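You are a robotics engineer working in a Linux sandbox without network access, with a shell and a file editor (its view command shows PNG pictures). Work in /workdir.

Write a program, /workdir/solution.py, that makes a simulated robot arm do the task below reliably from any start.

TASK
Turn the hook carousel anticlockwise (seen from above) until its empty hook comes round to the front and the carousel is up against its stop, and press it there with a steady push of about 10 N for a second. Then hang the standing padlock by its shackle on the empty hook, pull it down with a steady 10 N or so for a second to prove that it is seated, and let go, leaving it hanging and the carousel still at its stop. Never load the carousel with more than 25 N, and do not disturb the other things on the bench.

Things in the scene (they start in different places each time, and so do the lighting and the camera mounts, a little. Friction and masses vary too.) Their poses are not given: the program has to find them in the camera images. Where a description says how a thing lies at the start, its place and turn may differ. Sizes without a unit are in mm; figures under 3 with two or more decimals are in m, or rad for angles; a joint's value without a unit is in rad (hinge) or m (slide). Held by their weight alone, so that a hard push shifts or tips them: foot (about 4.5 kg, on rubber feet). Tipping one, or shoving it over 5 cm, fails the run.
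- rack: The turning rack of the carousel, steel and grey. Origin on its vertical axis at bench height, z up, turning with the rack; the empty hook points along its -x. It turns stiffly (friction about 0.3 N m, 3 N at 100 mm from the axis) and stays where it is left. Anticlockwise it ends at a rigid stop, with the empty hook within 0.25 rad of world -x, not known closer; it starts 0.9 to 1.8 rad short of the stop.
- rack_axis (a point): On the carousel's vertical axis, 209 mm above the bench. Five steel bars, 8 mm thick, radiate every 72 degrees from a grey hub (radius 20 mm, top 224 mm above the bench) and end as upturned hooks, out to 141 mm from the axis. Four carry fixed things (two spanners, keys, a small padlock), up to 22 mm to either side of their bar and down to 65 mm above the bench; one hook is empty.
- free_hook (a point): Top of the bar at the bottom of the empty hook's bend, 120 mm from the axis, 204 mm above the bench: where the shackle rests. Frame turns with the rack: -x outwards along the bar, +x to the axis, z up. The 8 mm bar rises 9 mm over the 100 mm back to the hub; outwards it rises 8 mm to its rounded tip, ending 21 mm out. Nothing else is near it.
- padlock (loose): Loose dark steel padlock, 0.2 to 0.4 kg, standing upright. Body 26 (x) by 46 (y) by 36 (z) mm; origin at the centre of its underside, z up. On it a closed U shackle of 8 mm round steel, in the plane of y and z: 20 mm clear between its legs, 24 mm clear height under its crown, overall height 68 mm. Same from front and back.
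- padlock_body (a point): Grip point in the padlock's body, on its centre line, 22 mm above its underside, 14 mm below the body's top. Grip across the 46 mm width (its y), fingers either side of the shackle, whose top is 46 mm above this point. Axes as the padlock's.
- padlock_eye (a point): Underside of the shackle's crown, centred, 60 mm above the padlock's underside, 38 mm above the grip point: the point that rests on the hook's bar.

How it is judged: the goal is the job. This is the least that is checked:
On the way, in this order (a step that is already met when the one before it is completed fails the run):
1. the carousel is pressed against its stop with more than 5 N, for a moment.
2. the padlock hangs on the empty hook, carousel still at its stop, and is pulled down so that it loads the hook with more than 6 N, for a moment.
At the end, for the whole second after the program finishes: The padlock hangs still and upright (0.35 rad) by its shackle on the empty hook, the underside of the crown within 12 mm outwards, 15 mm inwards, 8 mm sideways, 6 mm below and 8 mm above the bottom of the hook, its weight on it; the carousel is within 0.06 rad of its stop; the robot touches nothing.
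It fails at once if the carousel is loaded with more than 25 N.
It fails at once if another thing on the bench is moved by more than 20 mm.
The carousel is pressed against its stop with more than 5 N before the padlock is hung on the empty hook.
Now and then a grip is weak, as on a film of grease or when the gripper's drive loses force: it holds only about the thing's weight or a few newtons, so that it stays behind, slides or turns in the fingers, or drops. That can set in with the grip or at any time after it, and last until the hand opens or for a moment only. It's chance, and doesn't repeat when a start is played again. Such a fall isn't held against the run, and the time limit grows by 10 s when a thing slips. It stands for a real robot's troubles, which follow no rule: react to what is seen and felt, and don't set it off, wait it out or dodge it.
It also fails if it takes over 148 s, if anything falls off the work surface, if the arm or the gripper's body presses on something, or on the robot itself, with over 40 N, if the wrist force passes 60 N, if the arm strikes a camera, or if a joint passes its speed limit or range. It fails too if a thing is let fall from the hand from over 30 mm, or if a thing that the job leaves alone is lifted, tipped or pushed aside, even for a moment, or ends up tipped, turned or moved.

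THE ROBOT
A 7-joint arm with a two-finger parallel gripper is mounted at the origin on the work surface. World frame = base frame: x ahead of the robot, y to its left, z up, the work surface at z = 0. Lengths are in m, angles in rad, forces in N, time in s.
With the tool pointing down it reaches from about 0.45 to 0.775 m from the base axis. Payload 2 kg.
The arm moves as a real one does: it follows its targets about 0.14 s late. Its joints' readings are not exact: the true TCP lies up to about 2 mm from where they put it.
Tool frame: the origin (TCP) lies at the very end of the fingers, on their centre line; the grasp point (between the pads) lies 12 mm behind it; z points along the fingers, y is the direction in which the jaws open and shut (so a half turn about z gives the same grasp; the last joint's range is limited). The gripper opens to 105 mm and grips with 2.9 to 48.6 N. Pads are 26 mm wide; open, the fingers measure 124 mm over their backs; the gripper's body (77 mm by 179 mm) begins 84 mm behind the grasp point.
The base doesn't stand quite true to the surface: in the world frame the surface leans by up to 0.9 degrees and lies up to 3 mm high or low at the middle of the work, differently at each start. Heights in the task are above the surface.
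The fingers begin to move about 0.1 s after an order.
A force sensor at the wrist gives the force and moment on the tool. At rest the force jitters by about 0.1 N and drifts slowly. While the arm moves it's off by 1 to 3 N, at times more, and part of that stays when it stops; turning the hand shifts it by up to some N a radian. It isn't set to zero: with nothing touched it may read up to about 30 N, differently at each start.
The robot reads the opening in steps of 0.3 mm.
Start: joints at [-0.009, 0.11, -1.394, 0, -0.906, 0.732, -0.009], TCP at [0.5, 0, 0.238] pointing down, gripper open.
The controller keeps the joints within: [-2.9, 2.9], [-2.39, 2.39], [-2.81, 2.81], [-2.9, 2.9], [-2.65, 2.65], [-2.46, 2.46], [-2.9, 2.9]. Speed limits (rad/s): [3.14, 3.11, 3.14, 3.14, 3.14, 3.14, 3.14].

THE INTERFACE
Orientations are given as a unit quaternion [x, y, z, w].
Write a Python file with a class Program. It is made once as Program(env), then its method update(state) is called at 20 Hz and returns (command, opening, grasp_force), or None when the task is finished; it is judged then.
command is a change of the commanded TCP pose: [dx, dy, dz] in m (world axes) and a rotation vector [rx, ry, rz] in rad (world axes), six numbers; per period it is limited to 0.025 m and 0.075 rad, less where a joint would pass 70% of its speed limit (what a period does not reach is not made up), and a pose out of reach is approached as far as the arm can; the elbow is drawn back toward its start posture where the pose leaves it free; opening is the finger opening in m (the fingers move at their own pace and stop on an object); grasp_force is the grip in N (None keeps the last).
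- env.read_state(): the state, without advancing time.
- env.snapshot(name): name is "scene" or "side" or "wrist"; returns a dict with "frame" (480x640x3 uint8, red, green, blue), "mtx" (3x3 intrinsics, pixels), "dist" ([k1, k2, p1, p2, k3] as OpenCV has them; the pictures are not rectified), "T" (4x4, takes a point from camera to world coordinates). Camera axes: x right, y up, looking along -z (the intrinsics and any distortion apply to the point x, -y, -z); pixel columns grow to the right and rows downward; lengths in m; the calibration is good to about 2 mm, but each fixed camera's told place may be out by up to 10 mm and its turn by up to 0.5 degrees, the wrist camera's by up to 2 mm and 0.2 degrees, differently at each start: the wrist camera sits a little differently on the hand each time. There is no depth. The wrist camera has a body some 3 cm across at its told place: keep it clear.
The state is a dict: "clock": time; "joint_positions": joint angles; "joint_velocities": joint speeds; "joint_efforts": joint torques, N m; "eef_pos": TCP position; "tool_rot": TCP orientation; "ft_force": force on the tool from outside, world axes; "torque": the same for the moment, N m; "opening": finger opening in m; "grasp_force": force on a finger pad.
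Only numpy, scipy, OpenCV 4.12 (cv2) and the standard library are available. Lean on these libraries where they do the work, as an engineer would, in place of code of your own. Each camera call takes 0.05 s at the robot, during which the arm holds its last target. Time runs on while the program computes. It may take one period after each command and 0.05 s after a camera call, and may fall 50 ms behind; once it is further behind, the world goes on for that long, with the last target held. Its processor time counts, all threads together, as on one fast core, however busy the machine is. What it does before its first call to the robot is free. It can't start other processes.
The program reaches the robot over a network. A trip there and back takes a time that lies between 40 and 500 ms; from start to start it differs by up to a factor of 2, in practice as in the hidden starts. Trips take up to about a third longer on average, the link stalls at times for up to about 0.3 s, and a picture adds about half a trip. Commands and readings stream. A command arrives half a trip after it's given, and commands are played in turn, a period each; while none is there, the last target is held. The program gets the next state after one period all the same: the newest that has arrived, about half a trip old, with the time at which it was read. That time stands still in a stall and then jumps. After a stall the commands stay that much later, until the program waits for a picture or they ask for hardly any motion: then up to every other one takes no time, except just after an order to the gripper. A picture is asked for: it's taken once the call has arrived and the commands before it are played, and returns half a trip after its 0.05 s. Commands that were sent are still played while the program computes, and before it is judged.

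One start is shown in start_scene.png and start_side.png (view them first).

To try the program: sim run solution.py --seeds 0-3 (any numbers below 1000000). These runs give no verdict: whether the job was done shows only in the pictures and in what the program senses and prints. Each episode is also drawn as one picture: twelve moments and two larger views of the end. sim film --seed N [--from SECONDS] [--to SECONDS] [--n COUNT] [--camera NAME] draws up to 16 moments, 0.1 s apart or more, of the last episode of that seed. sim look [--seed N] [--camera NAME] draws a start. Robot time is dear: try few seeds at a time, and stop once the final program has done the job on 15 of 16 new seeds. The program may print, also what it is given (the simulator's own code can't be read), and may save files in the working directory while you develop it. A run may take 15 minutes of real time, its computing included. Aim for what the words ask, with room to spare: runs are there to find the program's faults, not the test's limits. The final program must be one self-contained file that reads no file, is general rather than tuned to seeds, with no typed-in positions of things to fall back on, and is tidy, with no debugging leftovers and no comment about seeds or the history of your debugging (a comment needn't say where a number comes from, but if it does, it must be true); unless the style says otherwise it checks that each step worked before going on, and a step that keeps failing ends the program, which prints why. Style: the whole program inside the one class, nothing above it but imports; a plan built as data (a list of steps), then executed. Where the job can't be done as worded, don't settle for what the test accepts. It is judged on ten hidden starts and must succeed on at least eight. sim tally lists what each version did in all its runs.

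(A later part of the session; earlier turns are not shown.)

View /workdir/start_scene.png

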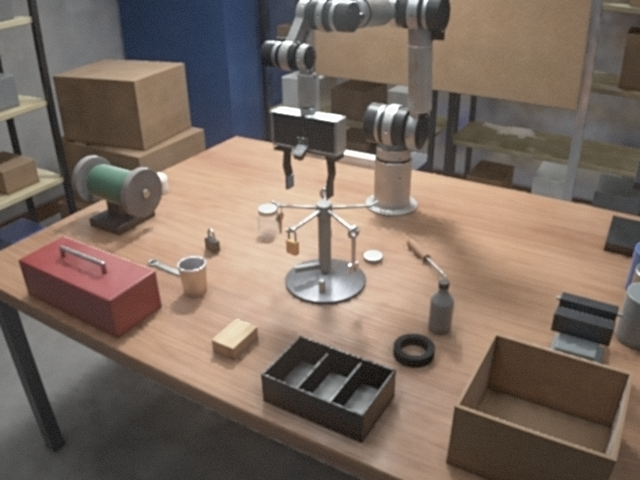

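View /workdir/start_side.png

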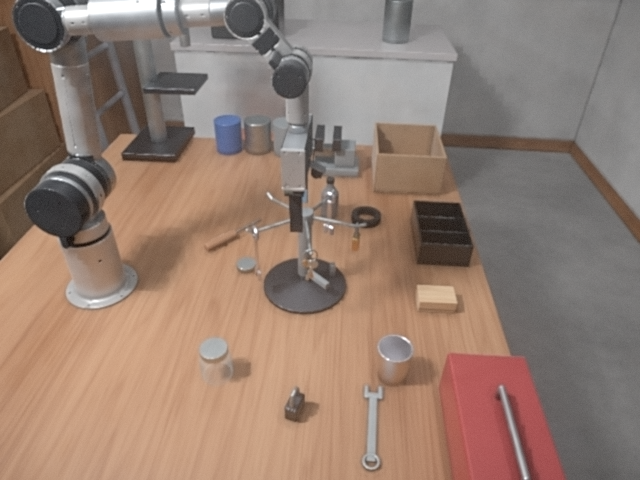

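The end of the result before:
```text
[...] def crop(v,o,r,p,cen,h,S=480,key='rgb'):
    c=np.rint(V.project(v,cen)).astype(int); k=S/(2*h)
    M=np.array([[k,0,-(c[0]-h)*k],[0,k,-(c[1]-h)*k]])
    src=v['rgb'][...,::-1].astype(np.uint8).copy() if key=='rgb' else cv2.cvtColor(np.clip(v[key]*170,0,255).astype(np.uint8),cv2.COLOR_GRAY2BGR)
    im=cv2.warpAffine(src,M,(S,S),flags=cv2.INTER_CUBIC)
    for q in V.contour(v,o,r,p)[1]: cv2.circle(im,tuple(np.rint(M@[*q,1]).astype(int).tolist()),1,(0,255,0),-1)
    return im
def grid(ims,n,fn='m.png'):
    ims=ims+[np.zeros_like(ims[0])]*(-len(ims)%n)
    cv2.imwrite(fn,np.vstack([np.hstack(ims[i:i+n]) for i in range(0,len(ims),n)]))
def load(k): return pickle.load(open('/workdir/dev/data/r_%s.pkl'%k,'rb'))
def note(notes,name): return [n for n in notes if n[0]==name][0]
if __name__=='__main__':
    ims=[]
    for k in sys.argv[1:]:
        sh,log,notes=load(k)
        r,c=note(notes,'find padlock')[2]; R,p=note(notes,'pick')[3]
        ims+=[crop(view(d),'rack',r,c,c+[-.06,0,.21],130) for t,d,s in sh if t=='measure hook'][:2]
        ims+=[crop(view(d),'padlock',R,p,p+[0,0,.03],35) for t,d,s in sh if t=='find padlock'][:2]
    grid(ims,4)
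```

View /workdir/dev/m.png

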